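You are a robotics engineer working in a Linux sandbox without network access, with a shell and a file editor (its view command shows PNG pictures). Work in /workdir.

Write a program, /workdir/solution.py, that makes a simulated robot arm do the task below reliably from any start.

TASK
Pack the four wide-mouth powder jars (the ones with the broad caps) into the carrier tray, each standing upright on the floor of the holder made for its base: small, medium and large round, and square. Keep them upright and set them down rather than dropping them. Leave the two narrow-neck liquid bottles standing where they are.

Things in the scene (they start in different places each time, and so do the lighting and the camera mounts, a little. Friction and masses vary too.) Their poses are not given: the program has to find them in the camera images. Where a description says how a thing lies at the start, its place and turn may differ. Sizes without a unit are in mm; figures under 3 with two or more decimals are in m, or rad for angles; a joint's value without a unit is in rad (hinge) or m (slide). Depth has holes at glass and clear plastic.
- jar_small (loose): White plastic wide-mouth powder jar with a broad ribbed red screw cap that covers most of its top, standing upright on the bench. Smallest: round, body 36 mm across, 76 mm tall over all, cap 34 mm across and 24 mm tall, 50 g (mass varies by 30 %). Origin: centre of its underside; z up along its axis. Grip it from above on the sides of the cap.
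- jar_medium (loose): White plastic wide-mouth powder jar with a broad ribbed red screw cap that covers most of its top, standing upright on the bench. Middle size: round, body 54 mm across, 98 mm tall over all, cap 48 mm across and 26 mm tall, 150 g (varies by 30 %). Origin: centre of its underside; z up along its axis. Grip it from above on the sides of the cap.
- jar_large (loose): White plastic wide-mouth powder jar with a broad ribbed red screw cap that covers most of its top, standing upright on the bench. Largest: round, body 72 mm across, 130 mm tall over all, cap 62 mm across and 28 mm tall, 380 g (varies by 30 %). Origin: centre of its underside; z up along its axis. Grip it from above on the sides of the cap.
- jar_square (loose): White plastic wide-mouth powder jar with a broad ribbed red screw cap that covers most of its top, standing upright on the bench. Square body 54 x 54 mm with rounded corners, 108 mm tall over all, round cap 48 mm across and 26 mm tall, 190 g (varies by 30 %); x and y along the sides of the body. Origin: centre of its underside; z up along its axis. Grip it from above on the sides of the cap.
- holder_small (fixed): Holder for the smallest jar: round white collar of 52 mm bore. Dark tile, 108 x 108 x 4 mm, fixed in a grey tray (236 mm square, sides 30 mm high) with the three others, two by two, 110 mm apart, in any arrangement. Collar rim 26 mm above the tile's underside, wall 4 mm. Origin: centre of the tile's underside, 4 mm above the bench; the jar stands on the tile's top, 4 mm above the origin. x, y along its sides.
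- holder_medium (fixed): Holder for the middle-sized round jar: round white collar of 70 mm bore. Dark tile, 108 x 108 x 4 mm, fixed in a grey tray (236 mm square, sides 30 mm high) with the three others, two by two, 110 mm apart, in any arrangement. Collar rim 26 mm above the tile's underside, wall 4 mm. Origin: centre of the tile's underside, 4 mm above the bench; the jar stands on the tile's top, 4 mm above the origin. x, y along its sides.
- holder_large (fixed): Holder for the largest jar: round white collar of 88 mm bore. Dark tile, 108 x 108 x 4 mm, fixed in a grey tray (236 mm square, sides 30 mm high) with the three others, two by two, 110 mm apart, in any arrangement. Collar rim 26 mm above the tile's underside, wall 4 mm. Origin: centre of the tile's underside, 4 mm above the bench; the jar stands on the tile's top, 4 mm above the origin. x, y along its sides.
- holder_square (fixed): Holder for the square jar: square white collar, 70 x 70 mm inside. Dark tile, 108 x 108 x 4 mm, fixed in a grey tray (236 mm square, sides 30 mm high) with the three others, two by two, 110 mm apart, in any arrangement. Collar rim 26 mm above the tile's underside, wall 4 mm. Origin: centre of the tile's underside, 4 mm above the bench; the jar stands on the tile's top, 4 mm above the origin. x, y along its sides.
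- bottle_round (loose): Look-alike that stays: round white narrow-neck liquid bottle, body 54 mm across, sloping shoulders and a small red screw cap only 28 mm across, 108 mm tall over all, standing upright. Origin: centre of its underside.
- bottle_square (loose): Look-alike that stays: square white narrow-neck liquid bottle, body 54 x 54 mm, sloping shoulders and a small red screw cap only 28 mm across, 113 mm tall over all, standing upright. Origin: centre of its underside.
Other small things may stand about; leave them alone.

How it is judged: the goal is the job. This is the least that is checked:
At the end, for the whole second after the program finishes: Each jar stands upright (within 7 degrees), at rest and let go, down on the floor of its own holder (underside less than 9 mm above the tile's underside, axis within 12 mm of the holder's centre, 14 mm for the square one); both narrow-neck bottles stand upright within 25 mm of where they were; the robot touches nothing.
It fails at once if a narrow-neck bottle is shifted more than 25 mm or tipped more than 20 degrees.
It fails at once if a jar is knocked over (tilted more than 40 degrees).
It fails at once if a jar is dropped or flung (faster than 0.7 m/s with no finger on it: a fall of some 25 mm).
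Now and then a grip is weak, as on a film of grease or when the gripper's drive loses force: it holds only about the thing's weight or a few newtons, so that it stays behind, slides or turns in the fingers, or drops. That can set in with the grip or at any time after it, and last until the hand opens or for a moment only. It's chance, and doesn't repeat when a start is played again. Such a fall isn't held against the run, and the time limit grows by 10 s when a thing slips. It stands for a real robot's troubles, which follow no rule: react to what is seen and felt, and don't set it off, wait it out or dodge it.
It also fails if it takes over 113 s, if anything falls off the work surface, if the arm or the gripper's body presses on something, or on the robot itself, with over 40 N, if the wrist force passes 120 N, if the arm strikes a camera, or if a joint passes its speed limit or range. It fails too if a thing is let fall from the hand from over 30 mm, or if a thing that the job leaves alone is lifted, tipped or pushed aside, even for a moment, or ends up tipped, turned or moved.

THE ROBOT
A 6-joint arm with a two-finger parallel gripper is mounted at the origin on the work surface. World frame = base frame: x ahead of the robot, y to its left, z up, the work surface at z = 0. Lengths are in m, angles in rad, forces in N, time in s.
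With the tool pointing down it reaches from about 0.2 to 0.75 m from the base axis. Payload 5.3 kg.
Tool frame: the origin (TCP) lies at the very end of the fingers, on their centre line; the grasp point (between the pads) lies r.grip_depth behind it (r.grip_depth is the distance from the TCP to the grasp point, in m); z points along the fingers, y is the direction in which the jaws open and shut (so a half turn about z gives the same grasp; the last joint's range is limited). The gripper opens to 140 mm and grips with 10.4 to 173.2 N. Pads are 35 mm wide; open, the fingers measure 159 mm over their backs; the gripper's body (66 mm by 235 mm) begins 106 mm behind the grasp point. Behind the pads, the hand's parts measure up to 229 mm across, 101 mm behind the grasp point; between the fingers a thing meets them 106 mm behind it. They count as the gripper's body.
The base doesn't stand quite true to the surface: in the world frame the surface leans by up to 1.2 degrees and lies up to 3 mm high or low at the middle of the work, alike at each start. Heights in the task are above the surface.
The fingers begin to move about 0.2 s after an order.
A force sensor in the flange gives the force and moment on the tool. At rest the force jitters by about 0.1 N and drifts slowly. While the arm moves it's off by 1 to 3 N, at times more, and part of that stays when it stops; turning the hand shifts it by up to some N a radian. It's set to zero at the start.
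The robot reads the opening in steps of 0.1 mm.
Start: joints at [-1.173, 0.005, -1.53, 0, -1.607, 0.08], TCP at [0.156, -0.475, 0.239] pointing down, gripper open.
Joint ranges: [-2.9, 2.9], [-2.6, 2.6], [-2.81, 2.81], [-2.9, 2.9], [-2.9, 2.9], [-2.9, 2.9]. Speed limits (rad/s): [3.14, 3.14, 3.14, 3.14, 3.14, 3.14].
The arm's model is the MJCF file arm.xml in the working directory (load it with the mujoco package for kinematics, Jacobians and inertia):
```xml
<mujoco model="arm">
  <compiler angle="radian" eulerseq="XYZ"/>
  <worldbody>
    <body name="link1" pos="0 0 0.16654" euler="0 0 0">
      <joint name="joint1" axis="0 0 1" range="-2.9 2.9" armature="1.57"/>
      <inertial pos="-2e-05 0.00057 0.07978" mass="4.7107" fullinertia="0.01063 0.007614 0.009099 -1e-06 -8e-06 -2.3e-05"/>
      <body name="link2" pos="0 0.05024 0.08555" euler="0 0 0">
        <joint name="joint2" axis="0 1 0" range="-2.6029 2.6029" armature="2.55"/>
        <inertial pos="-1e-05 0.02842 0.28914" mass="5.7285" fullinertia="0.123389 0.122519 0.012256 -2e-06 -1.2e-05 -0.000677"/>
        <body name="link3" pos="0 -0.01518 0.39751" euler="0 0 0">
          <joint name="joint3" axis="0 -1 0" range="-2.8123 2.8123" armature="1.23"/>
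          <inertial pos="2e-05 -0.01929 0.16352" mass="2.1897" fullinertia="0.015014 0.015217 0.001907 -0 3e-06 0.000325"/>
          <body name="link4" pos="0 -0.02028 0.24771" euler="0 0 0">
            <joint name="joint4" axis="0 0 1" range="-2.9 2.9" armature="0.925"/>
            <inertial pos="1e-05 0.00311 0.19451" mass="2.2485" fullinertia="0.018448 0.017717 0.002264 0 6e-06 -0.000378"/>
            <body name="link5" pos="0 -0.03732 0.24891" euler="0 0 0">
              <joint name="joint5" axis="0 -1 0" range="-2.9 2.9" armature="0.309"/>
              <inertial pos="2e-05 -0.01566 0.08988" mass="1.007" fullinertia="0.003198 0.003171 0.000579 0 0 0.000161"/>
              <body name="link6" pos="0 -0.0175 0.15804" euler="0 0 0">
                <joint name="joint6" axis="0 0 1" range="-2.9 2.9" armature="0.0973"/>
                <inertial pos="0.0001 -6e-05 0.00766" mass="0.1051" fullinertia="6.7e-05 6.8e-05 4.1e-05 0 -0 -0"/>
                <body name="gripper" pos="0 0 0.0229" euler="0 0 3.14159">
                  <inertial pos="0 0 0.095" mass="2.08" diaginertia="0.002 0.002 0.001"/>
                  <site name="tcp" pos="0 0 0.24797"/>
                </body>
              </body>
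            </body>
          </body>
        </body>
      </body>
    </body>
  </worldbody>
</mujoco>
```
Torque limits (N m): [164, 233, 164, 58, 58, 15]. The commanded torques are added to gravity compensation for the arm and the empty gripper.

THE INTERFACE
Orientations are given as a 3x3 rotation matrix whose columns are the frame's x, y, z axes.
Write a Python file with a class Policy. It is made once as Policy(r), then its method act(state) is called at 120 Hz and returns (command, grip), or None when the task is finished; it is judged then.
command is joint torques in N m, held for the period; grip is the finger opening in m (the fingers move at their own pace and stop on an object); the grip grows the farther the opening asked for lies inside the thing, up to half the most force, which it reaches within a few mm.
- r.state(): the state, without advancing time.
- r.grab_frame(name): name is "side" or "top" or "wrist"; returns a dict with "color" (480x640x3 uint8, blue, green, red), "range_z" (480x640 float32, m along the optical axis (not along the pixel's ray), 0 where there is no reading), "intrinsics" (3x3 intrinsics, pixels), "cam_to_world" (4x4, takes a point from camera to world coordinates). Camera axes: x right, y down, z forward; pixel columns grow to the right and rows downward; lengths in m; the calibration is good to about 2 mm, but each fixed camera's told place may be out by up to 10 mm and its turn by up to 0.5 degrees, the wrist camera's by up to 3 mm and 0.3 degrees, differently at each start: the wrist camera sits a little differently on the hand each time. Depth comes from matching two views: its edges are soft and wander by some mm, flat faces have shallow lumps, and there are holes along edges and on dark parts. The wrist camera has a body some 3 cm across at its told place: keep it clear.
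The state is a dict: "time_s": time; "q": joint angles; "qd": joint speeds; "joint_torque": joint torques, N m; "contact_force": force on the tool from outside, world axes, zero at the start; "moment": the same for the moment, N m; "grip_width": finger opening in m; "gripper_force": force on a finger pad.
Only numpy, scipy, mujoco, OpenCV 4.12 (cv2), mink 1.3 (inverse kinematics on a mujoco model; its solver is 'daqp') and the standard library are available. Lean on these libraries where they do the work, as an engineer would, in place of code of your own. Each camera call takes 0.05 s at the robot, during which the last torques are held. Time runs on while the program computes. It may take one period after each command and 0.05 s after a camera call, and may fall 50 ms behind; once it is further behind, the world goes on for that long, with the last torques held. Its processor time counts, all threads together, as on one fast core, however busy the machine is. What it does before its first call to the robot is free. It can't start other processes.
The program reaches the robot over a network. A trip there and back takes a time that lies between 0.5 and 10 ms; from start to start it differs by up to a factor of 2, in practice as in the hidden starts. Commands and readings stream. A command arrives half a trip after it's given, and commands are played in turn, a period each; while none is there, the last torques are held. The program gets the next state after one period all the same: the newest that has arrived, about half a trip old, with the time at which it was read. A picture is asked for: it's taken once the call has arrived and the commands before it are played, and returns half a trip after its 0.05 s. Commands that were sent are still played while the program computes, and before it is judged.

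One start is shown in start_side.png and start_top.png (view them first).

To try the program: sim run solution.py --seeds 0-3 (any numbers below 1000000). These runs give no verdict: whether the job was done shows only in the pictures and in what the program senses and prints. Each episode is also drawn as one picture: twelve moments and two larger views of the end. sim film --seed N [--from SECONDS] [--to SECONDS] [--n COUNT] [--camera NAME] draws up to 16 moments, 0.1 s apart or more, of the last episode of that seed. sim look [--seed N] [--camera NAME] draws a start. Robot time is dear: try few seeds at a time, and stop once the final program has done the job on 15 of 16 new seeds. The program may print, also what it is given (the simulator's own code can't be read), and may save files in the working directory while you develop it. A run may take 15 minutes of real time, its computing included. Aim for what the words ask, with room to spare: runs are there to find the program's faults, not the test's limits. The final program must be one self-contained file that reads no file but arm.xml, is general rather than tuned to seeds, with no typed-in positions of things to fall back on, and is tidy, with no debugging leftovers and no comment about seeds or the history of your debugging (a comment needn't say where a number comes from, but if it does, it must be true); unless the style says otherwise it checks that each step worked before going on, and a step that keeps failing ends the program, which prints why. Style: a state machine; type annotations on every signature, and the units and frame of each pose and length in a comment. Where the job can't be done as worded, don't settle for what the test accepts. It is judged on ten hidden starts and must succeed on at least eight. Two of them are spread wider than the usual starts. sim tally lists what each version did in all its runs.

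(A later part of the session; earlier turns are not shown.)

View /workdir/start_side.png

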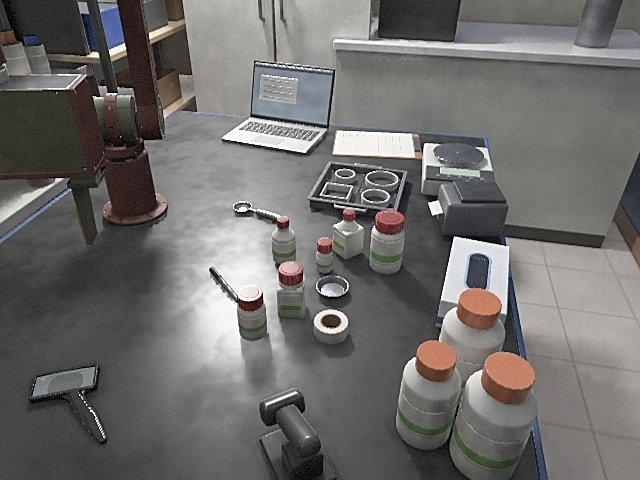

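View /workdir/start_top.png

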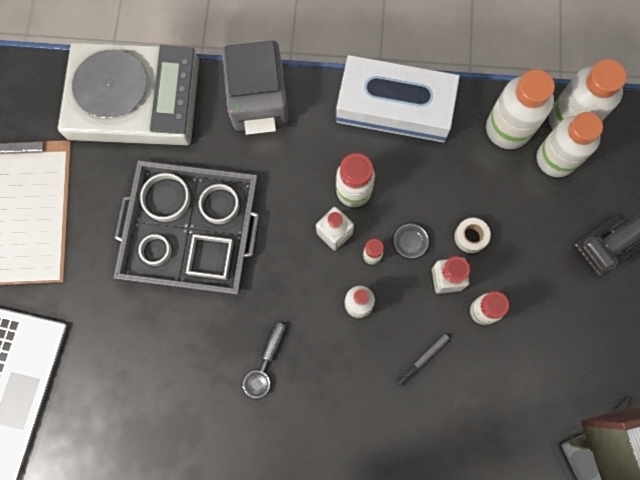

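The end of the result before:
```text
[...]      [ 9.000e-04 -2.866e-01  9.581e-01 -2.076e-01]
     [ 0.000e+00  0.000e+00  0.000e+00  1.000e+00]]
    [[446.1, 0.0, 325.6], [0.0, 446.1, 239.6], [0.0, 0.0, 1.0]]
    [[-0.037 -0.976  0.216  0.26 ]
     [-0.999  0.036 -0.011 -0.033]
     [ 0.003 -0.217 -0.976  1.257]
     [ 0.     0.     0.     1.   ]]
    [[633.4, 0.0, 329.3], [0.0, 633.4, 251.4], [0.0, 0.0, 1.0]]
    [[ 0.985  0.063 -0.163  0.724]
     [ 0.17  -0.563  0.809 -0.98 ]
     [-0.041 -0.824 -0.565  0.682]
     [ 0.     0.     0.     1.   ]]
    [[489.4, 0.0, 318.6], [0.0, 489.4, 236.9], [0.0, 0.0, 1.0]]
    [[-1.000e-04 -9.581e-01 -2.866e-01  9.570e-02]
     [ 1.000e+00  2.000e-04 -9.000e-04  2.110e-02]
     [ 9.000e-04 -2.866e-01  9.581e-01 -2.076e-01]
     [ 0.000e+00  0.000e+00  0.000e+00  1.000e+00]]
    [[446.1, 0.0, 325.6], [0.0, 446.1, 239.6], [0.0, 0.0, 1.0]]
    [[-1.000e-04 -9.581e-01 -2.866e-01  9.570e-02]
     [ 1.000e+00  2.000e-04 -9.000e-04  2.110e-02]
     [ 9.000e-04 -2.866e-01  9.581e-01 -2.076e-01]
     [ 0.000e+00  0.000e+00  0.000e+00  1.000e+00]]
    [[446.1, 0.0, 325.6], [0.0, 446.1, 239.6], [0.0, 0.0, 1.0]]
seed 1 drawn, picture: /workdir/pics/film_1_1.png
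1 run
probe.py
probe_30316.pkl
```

```bash
cd /workdir; cat > dev/show.py <<'E'
import pickle,cv2,numpy as np,glob
fr,log=pickle.load(open(glob.glob('dev/probe_*.pkl')[0],'rb'))
def hm(f):
    K=f['intrinsics'];z=f['range_z'];v,u=np.mgrid[:480,:640]
    P=np.stack([(u-K[0,2])/K[0,0]*z,(v-K[1,2])/K[1,1]*z,z],-1)@f['cam_to_world'][:3,:3].T+f['cam_to_world'][:3,3]
    c=cv2.applyColorMap(np.clip((P[...,2]+.02)/.17*255,0,255).astype('u1'),cv2.COLORMAP_TURBO);c[z==0]=0;return c
cv2.imwrite('m.png',np.vstack([np.hstack([fr[i]['color'],hm(fr[i])]) for i in (0,3,4,5)]))
cv2.imwrite('m2.png',np.vstack([np.hstack([fr[i]['color'],hm(fr[i])]) for i in (6,7,10,11)]))
E
python dev/show.py
```

View /workdir/m.png

View /workdir/m2.png

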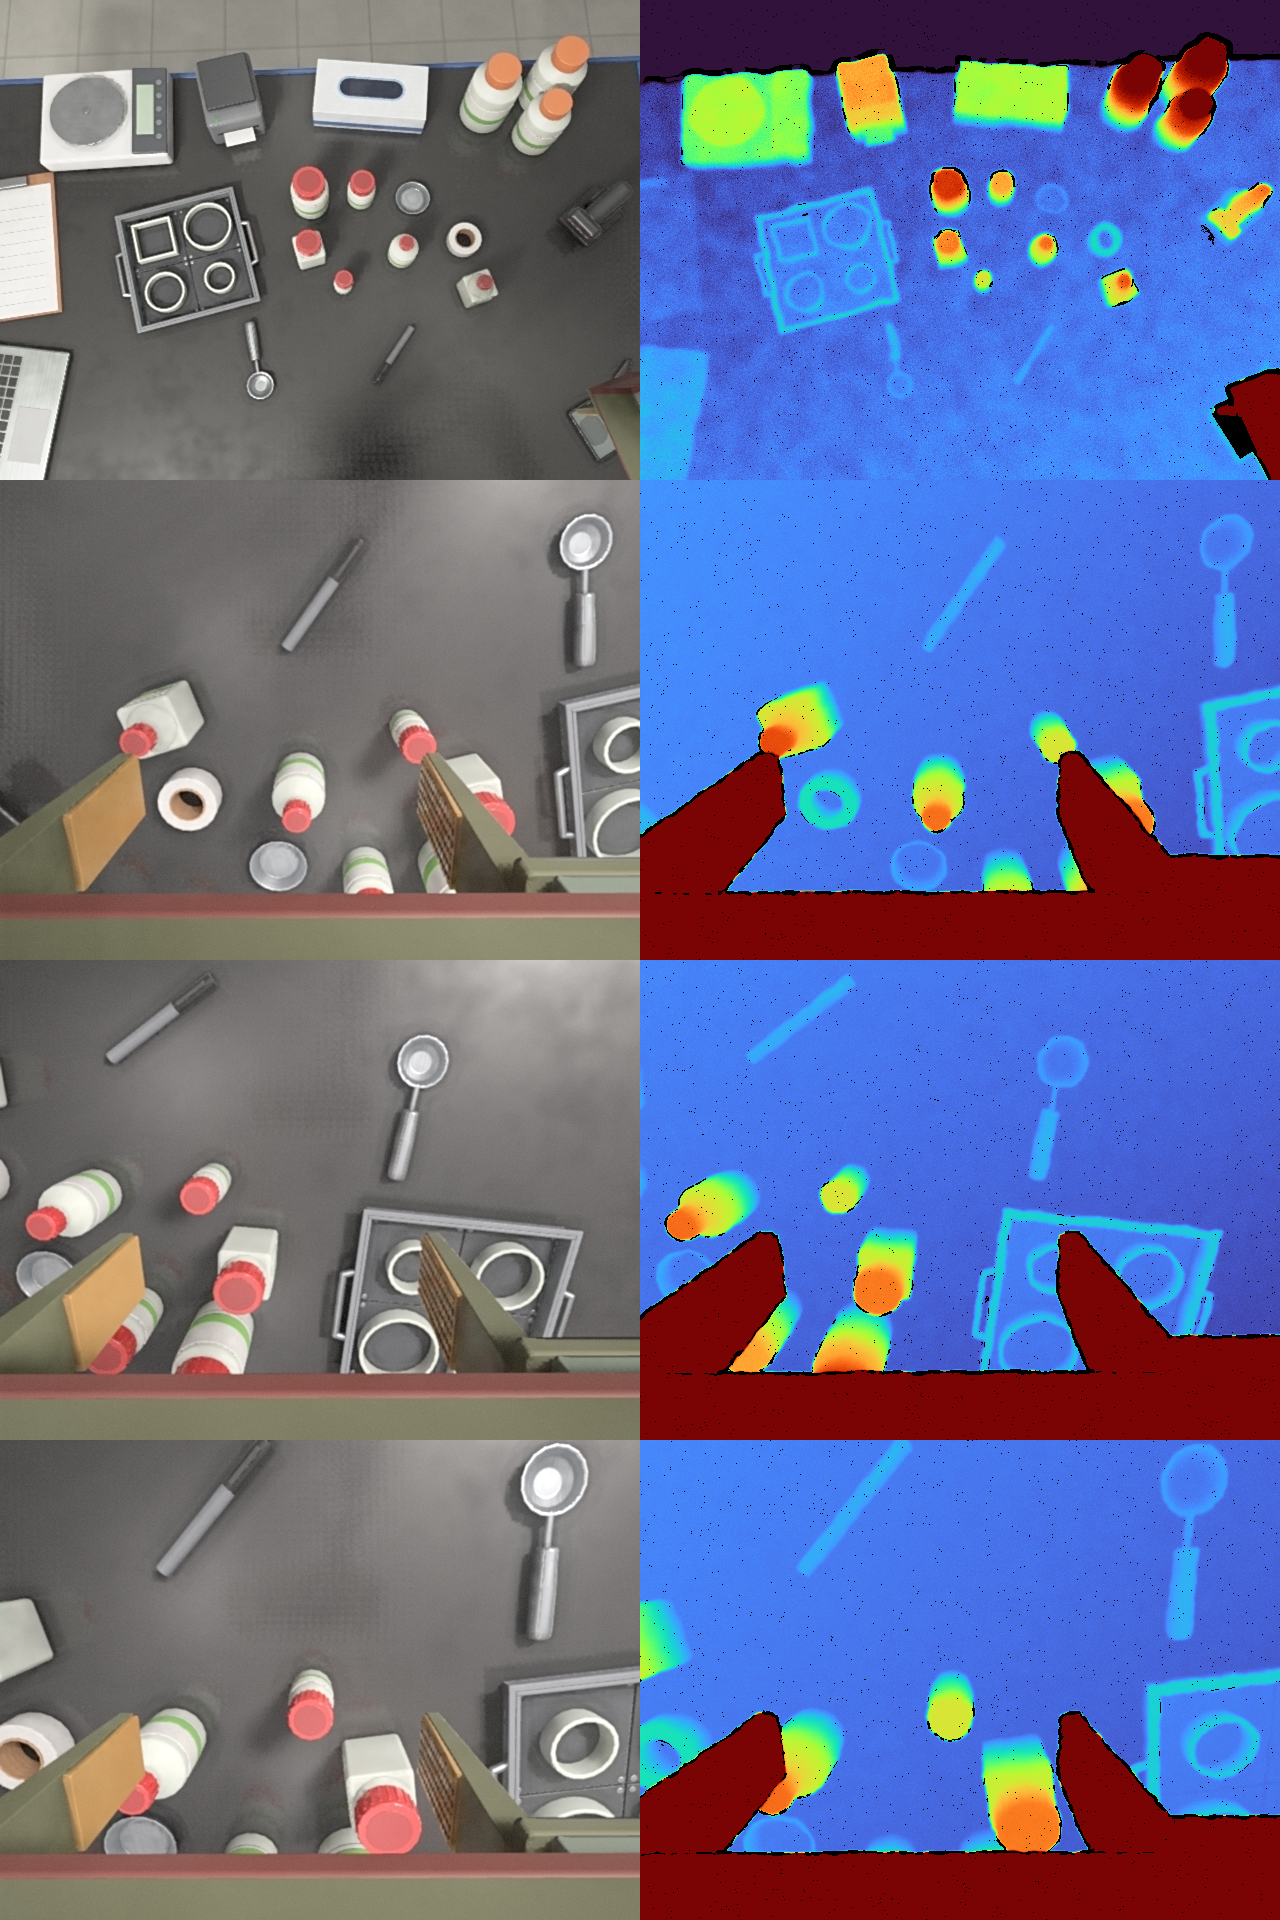

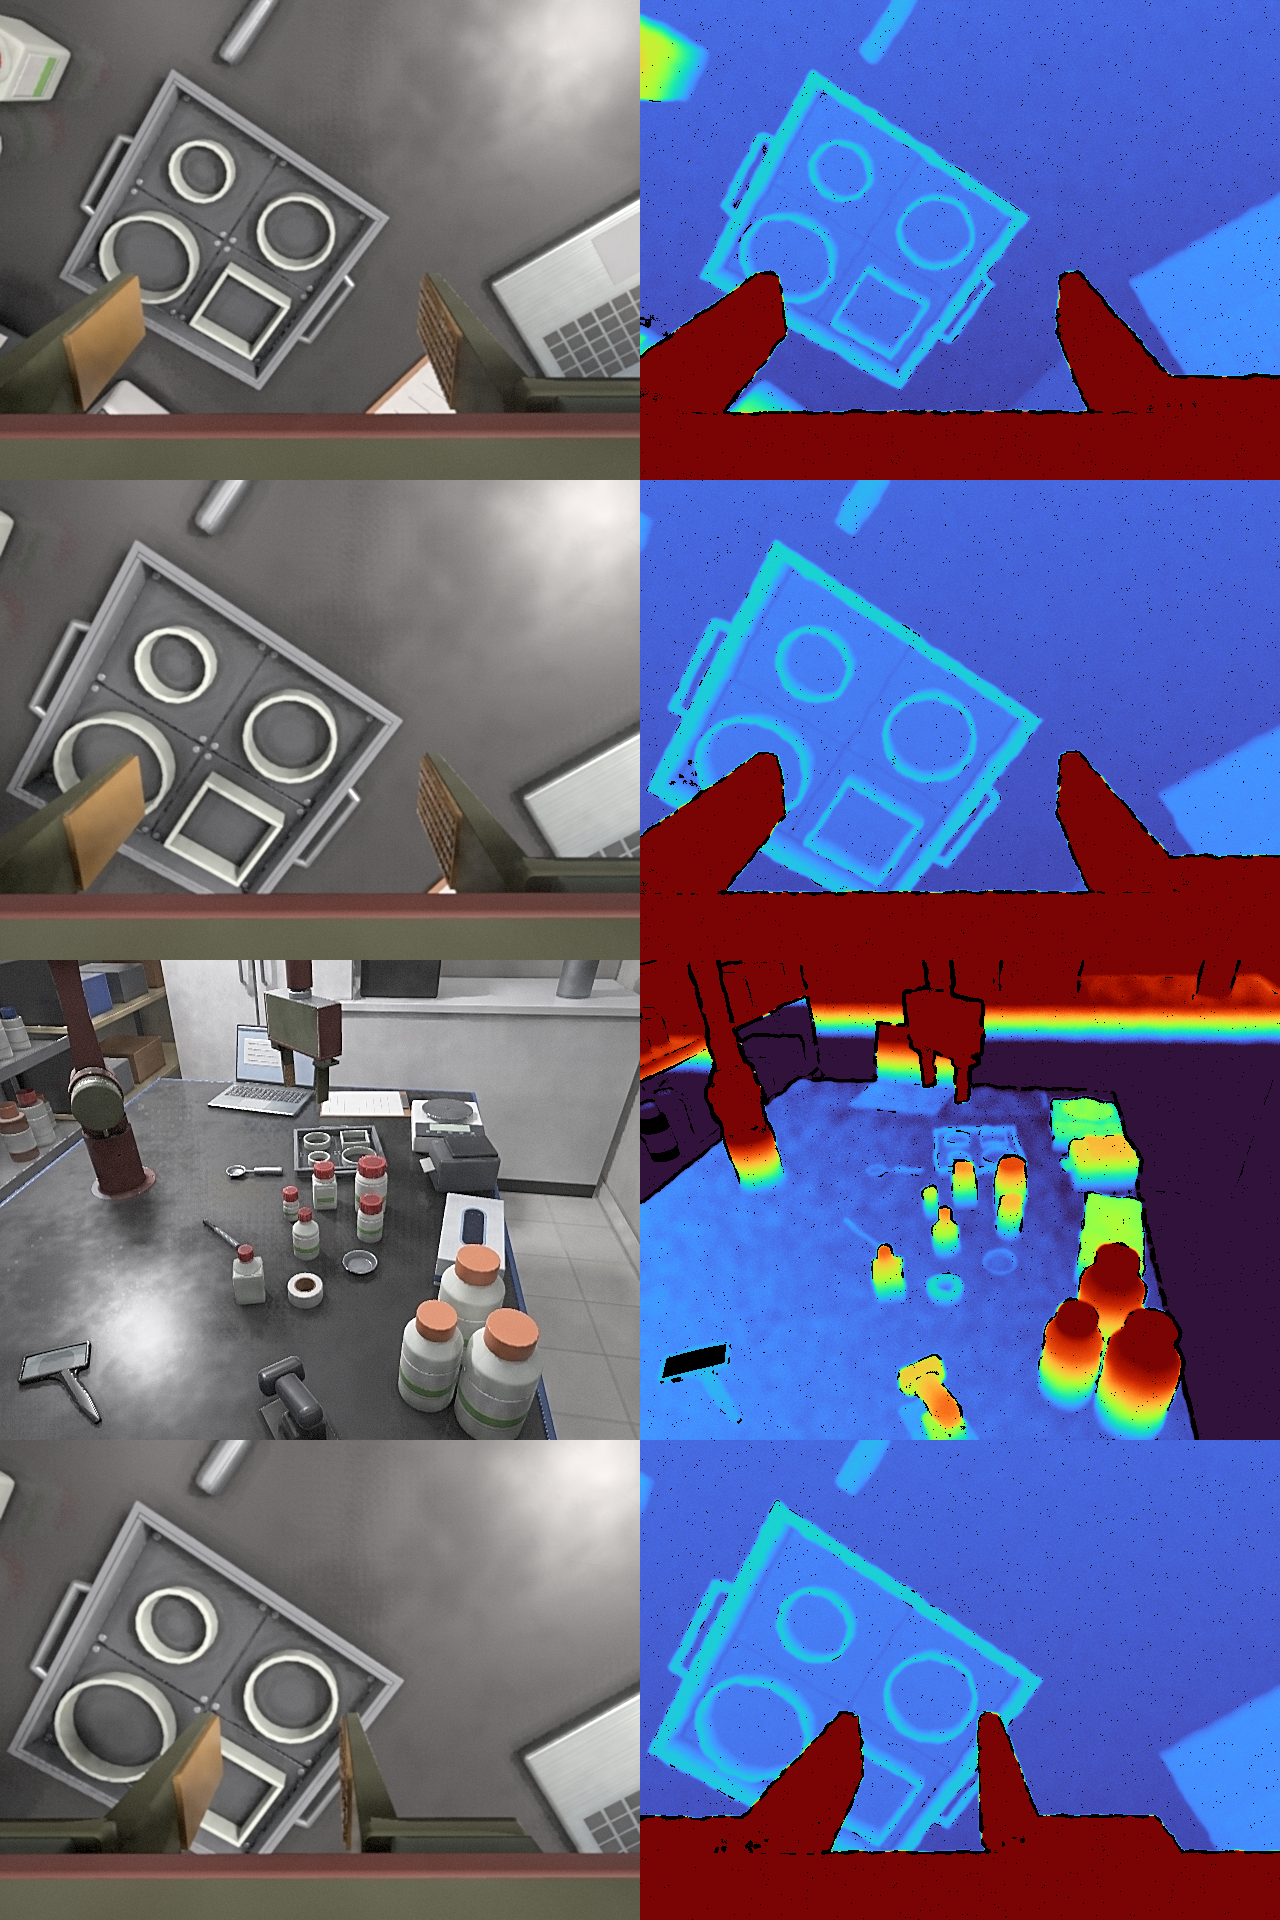

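```bash
cd /workdir; python -c "import matplotlib" ; cat > dev/plot.py <<'E'
import cv2,numpy as np
def plot(t,rows,fn,W=1400,H=190):
    ims=[]
    cols=[(0,0,220),(0,160,0),(220,0,0),(0,160,200),(200,0,200),(160,160,0)]
    for name,Y in rows:
        Y=np.asarray(Y).reshape(len(t),-1); im=np.full((H,W,3),255,'u1'); lo,hi=np.nanmin(Y),np.nanmax(Y)+1e-9
        for s in range(int(t[0])+1,int(t[-1])+1):
            x=int((s-t[0])/(t[-1]-t[0])*W); cv2.line(im,(x,0),(x,H),(225,)*3); 
            if t[-1]-t[0]<30 or s%5==0: cv2.putText(im,str(s),(x,H-3),0,.35,(0,0,0))
        for k in range(Y.shape[1]):
            cv2.polylines(im,[np.c_[(t-t[0])/(t[-1]-t[0])*W,(hi-Y[:,k])/(hi-lo)*(H-10)+5].astype('i4')],False,cols[k%6])
        cv2.putText(im,f'{name} [{lo:.4f},{hi:.4f}]',(5,15),0,.5,(0,0,0)); im[-1]=0; ims.append(im)
    cv2.imwrite(fn,np.vstack(ims))
E
cat > dev/a.py <<'E'
import pickle,cv2,numpy as np,glob
from plot import plot
np.set_printoptions(precision=4,suppress=True,linewidth=160)
fr,log=pickle.load(open(glob.glob('dev/probe_*.pkl')[0],'rb'))
L=np.array(log);t=L[:,0];q,v,qr,vr,tau=[L[:,1+6*i:7+6*i] for i in range(5)];F=L[:,31:34];ff=L[:,36:42]
plot(t,[('err',(qr-q)[:,:5]),('v',v),('tau-ff',(tau-ff)[:,:3]),('tau-ff',np.clip((tau-ff)[:,3:],-5,5)),('F',F),('Fz',F[:,2]),('w',L[:,34]),('dt',np.r_[0,np.diff(t)])],'m.png')
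def pts(f):
    K=f['intrinsics'];z=f['range_z'];v,u=np.mgrid[:480,:640]
    P=np.stack([(u-K[0,2])/K[0,0]*z,(v-K[1,2])/K[1,1]*z,z],-1)@f['cam_to_world'][:3,:3].T+f['cam_to_world'][:3,3]
    return P[z>0]
for f in fr:
    P=pts(f);P=P[(abs(P[:,2])<.03)&(P[:,0]>.1)&(P[:,0]<.65)&(abs(P[:,1])<.5)][::7];A=np.c_[P[:,:2]-[.45,0],np.ones(len(P))];k=np.ones(len(P),bool)
    for th in (.01,.006,.004,.003,.003):
        c=np.linalg.lstsq(A[k],P[k,2],rcond=None)[0];k=abs(A@c-P[:,2])<th
    print(f['name'],c,k.mean(),(A@c-P[:,2])[k].std())
ims=[]
for i in (7,11,12):
    f=fr[i];p,R=f['tcp'];Q=(pts(f)-p)@R;Q=Q[Q[:,2]<.02]
    for a,b in ((1,2),(0,2)):
        im=np.full((450,700,3),255,'u1')
        for g in range(-120,121,10): cv2.line(im,(350+g*3,0),(350+g*3,450),(210,)*3 if g else (0,0,255)); cv2.line(im,(0,400+g*3),(700,400+g*3),(210,)*3 if g else (0,0,255))
        x=(Q[:,a]*3000+350).astype(int);y=(Q[:,b]*3000+400).astype(int);k=(x>=0)&(x<700)&(y>=0)&(y<450);im[y[k],x[k]]=0;ims.append(im)
cv2.imwrite('m2.png',np.vstack([np.hstack(ims[i:i+2]) for i in (0,2,4)]))
P=pts(fr[0]);k=(P[:,0]>.55)&(P[:,2]>.15);print(P[k].min(0),P[k].max(0))
E
python dev/a.py
```

View /workdir/m.png

View /workdir/m2.png

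```text
top [-0.0147 -0.007   0.0026] 0.5934822521419829 0.001616858040114474
side [-0.017  -0.0149 -0.0029] 0.7587408076377241 0.001446132172712288
wrist [-0.0117 -0.0136  0.0026] 0.9861485878755172 0.0008483640251347993
wrist [-0.0127 -0.0173  0.0007] 0.8815432670854357 0.0009489165797800965
wrist [-0.012  -0.017   0.0012] 0.8465395526819292 0.0009523526805107002
wrist [-0.0125 -0.0172  0.0011] 0.8329983792544571 0.0008490492083266667
wrist [-0.0046 -0.0117  0.0014] 0.6544038859918566 0.0011506745853816008
wrist [ 0.0119 -0.004   0.0019] 0.5806624267993199 0.0015619283385136797
wrist [ 0.0116 -0.0041  0.0019] 0.5808026713709677 0.0015554340056194713
top [-0.0151 -0.0069  0.0026] 0.6184087363494539 0.0016148071036229312
side [-0.0172 -0.0148 -0.0029] 0.768754833720031 0.0014542611366081218
wrist [ 0.0077 -0.0079  0.0022] 0.595978180174946 0.0015006719607192243
wrist [-0.0005 -0.0131  0.0024] 0.6516814159292036 0.0012397977462978381
[ 0.7446 -0.5517  0.15  ] [ 0.9114 -0.3465  0.1947]
Traceback (most recent call last):
  File "<string>", line 1, in <module>
    import matplotlib
ModuleNotFoundError: No module named 'matplotlib'
```

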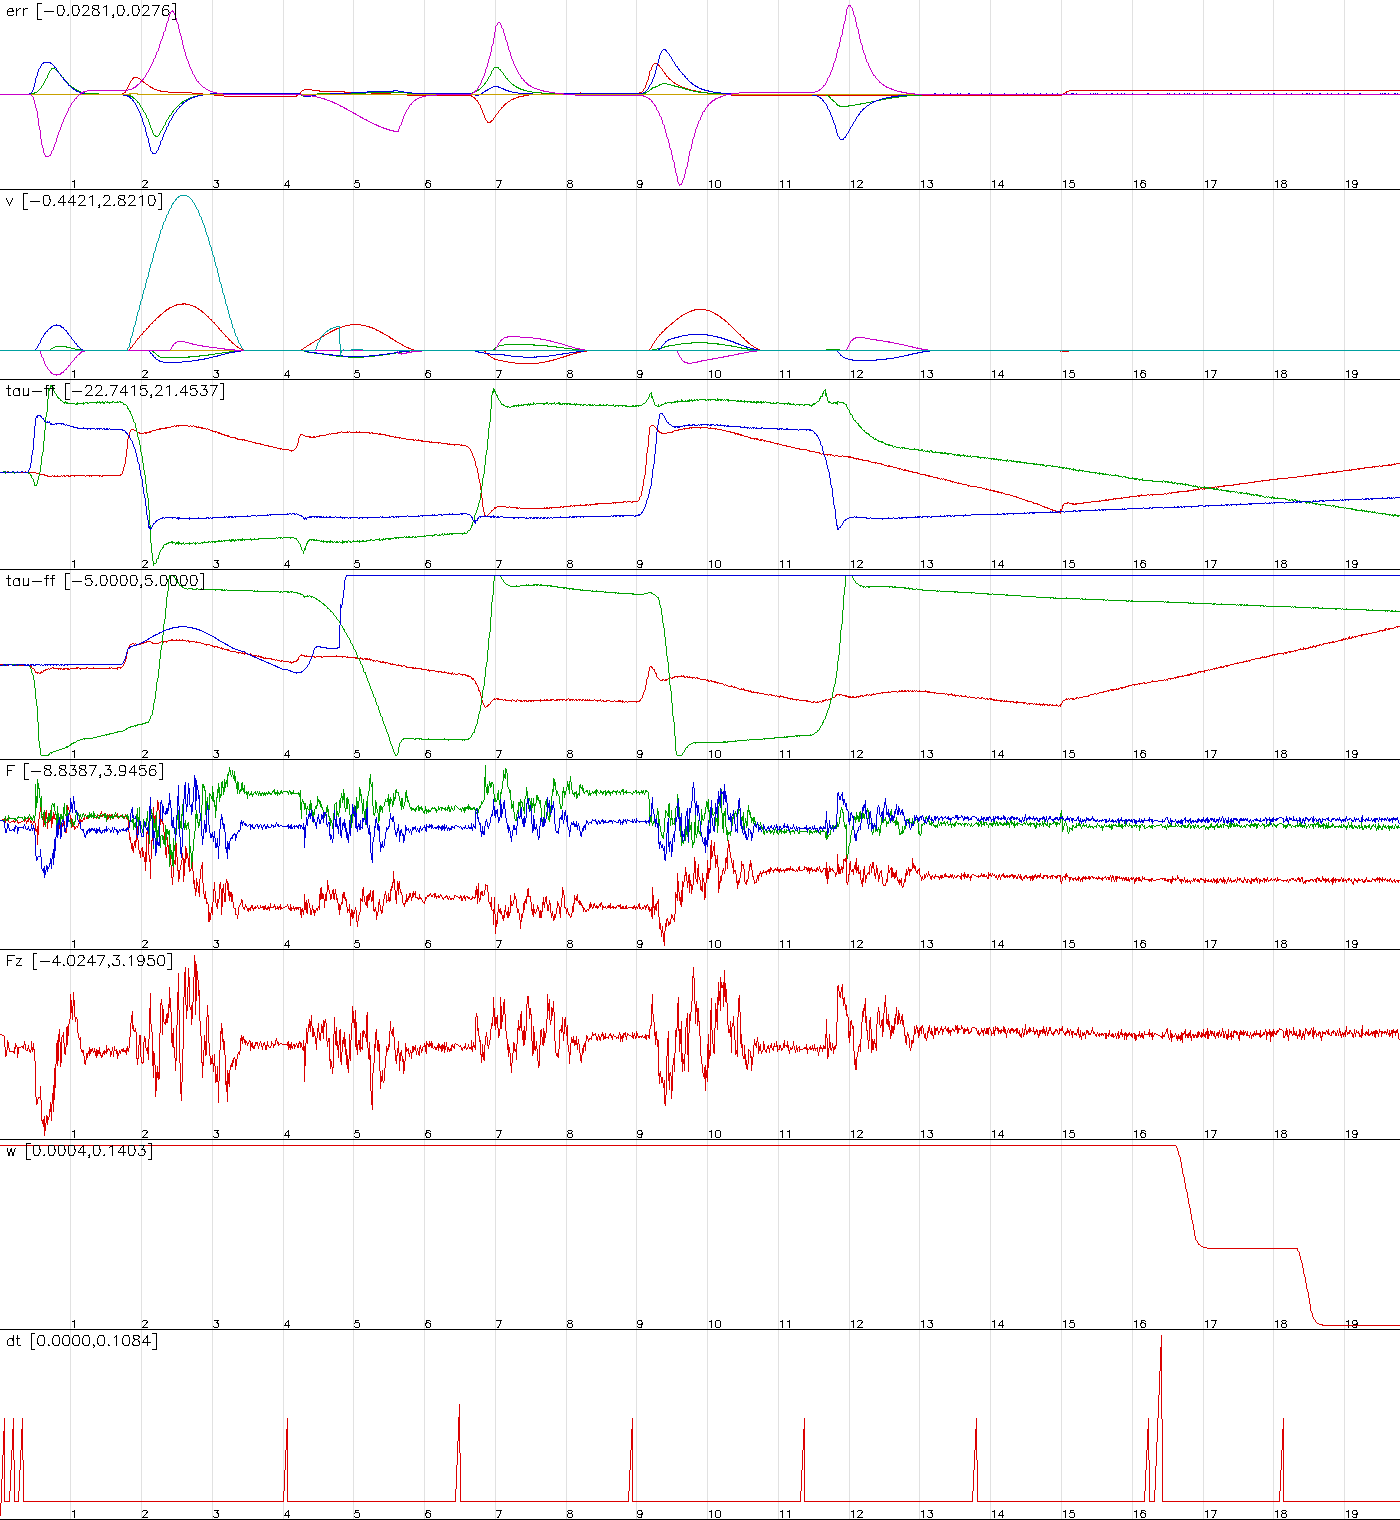

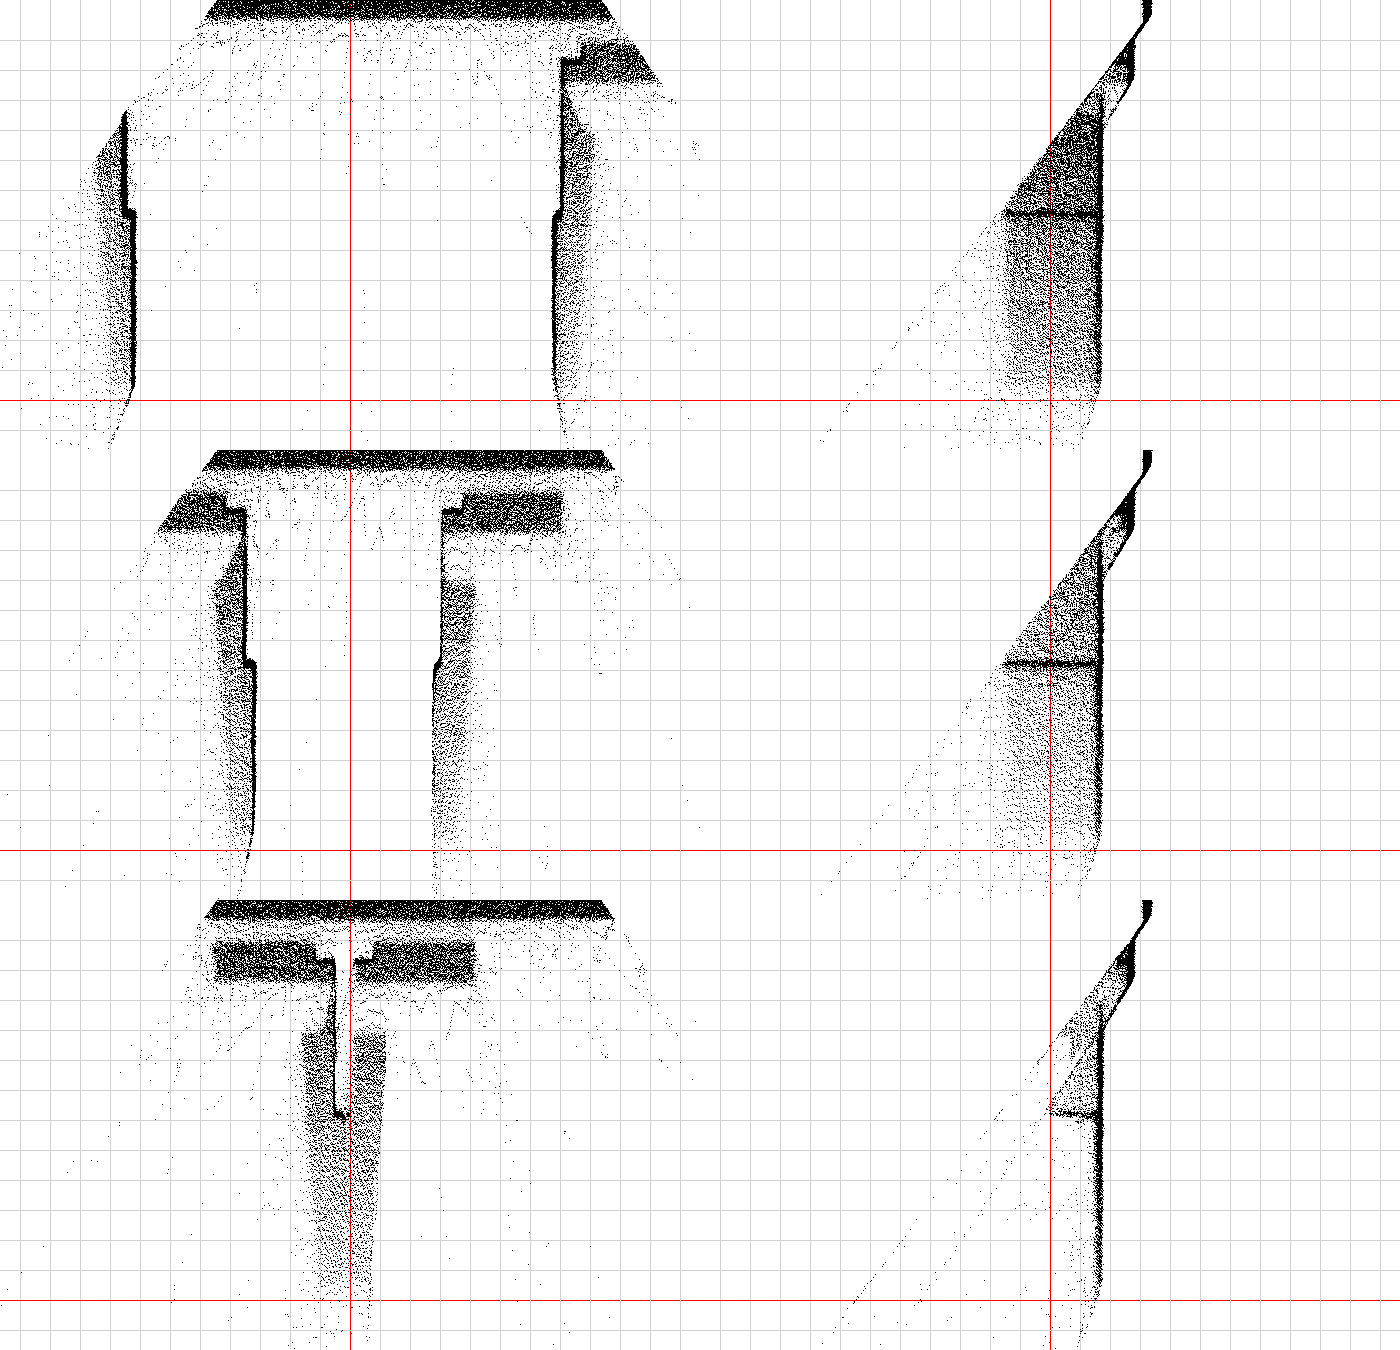

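```bash
cd /workdir; cat > dev/b.py <<'E'
import pickle,numpy as np,glob,mujoco
np.set_printoptions(precision=3,suppress=True,linewidth=160)
fr,log=pickle.load(open(glob.glob('dev/probe_*.pkl')[0],'rb'))
L=np.array(log);t=L[:,0];q,v,qr,vr,tau=[L[:,1+6*i:7+6*i] for i in range(5)];jt=L[:,42:48]
m=mujoco.MjModel.from_xml_path('arm.xml');d=mujoco.MjData(m)
from scipy.signal import savgol_filter
a=savgol_filter(v,11,2,deriv=1,delta=1/120,axis=0);G=[];ID=[]
for i in range(len(t)):
    d.qpos[:]=q[i];d.qvel[:]=0;d.qacc[:]=0;m.opt.disableflags|=1;mujoco.mj_inverse(m,d);g=d.qfrc_inverse.copy();G.append(g)
    d.qvel[:]=v[i];d.qacc[:]=a[i];mujoco.mj_inverse(m,d);ID.append(d.qfrc_inverse-g)
G=np.array(G);ID=np.array(ID);r=np.roll(tau,1,0)-ID
for j in range(6):
    k=(abs(v[:,j])>.04)&((t<4.6)|(j<5))
    if k.sum()<20: print(j,'none');continue
    A=np.c_[np.sign(v[k,j]),v[k,j],np.ones(k.sum())];c=np.linalg.lstsq(A,r[k,j],rcond=None)[0];print(j,c,(A@c-r[k,j]).std(),G[k,j].min(),G[k,j].max())
    print('  lag',[round(np.std((jt-G-np.roll(tau,s,0))[20:480,j]),3) for s in range(5)])
print(v[-200:].std(0),np.diff(q[-200:],axis=0).std(0)*1e3)
from plot import plot
k=t<11
plot(t[k],[(f'r{j}',np.c_[r[k,j],(jt-G-ID)[k,j],v[k,j]*20]) for j in range(5)],'m.png',H=250)
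E
python dev/b.py
```

View /workdir/m.png

```text
0 [8.015 4.155 0.047] 0.11271733623381558 0.0 0.0
  lag [np.float64(0.569), np.float64(0.551), np.float64(0.593), np.float64(0.67), np.float64(0.771)]
1 [16.442  8.086  0.027] 0.4446178700692898 -30.614292143692225 -19.978176868596222
  lag [np.float64(0.541), np.float64(0.334), np.float64(0.579), np.float64(0.926), np.float64(1.308)]
2 [10.851  3.115  0.028] 0.13064306776939866 28.2146704575323 28.9360601181123
  lag [np.float64(0.419), np.float64(0.299), np.float64(0.451), np.float64(0.695), np.float64(0.967)]
3 none
4 [ 4.152  1.475 -0.003] 0.03908779507788509 -0.1662504077184046 0.15453800241022186
  lag [np.float64(0.117), np.float64(0.07), np.float64(0.117), np.float64(0.197), np.float64(0.282)]
5 [0.378 0.487 0.378] 0.01119290382782917 -1.5598648102355117e-06 1.4360820956103165e-07
  lag [np.float64(0.073), np.float64(0.07), np.float64(0.072), np.float64(0.078), np.float64(0.088)]
[0.    0.    0.001 0.001 0.    0.   ] [0.003 0.003 0.003 0.004 0.003 0.003]
```

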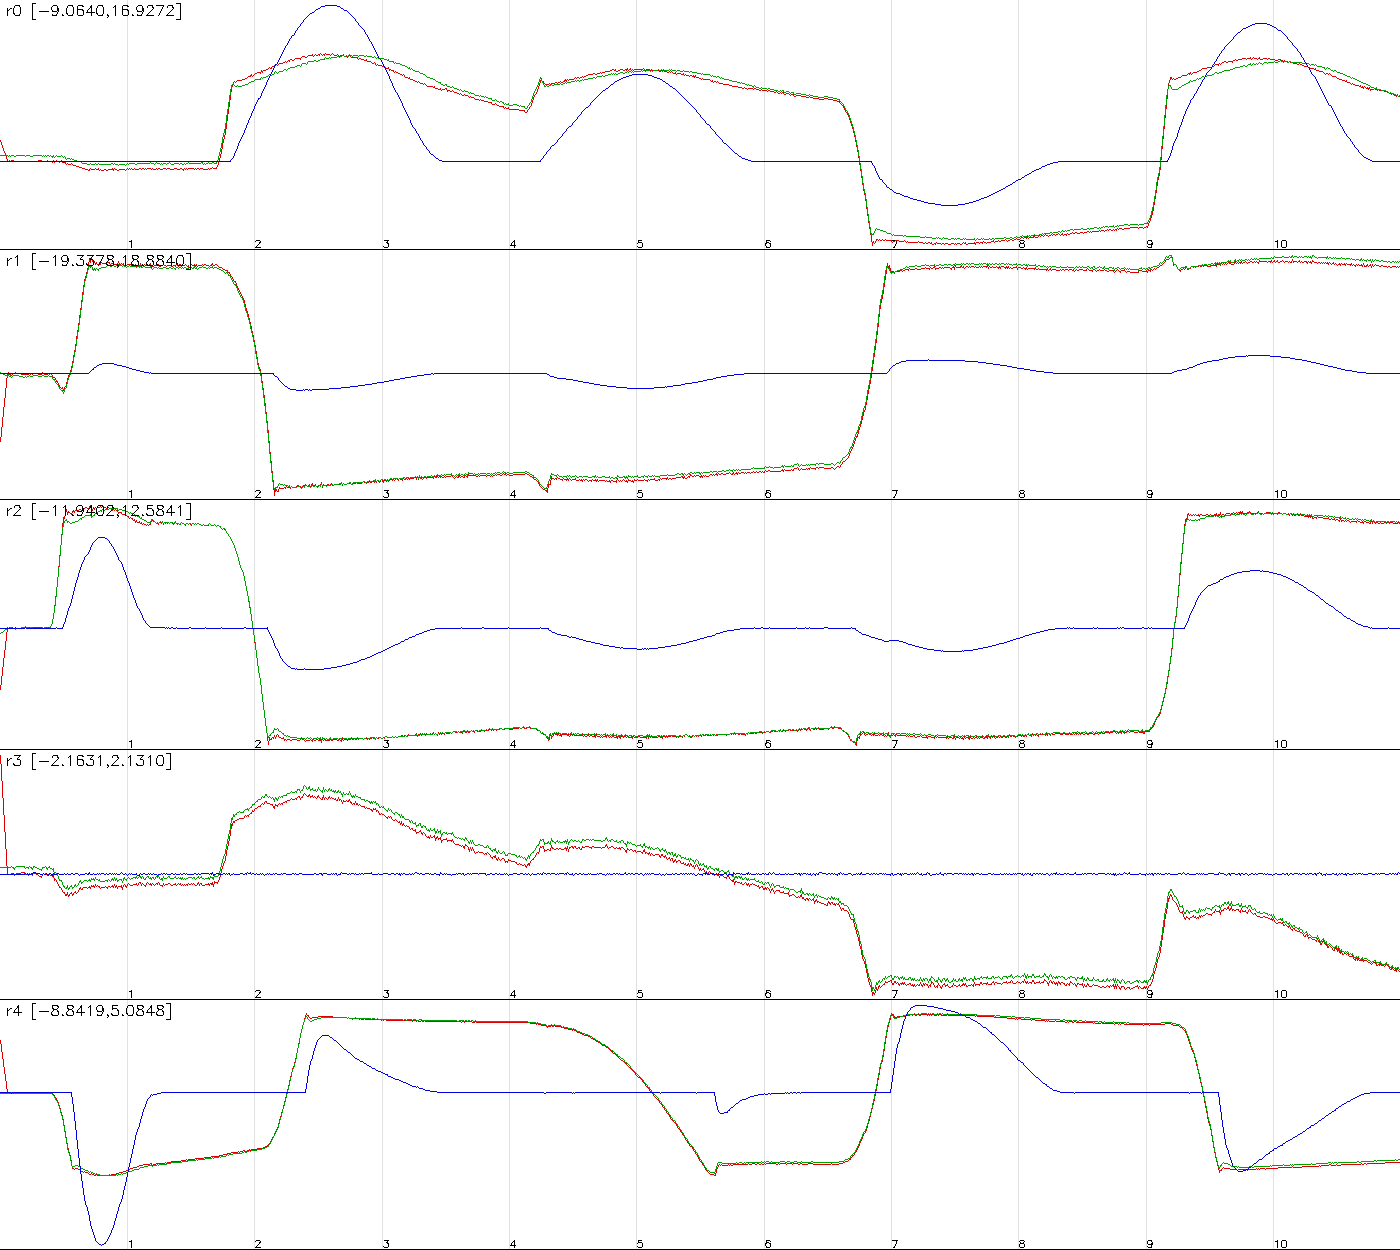

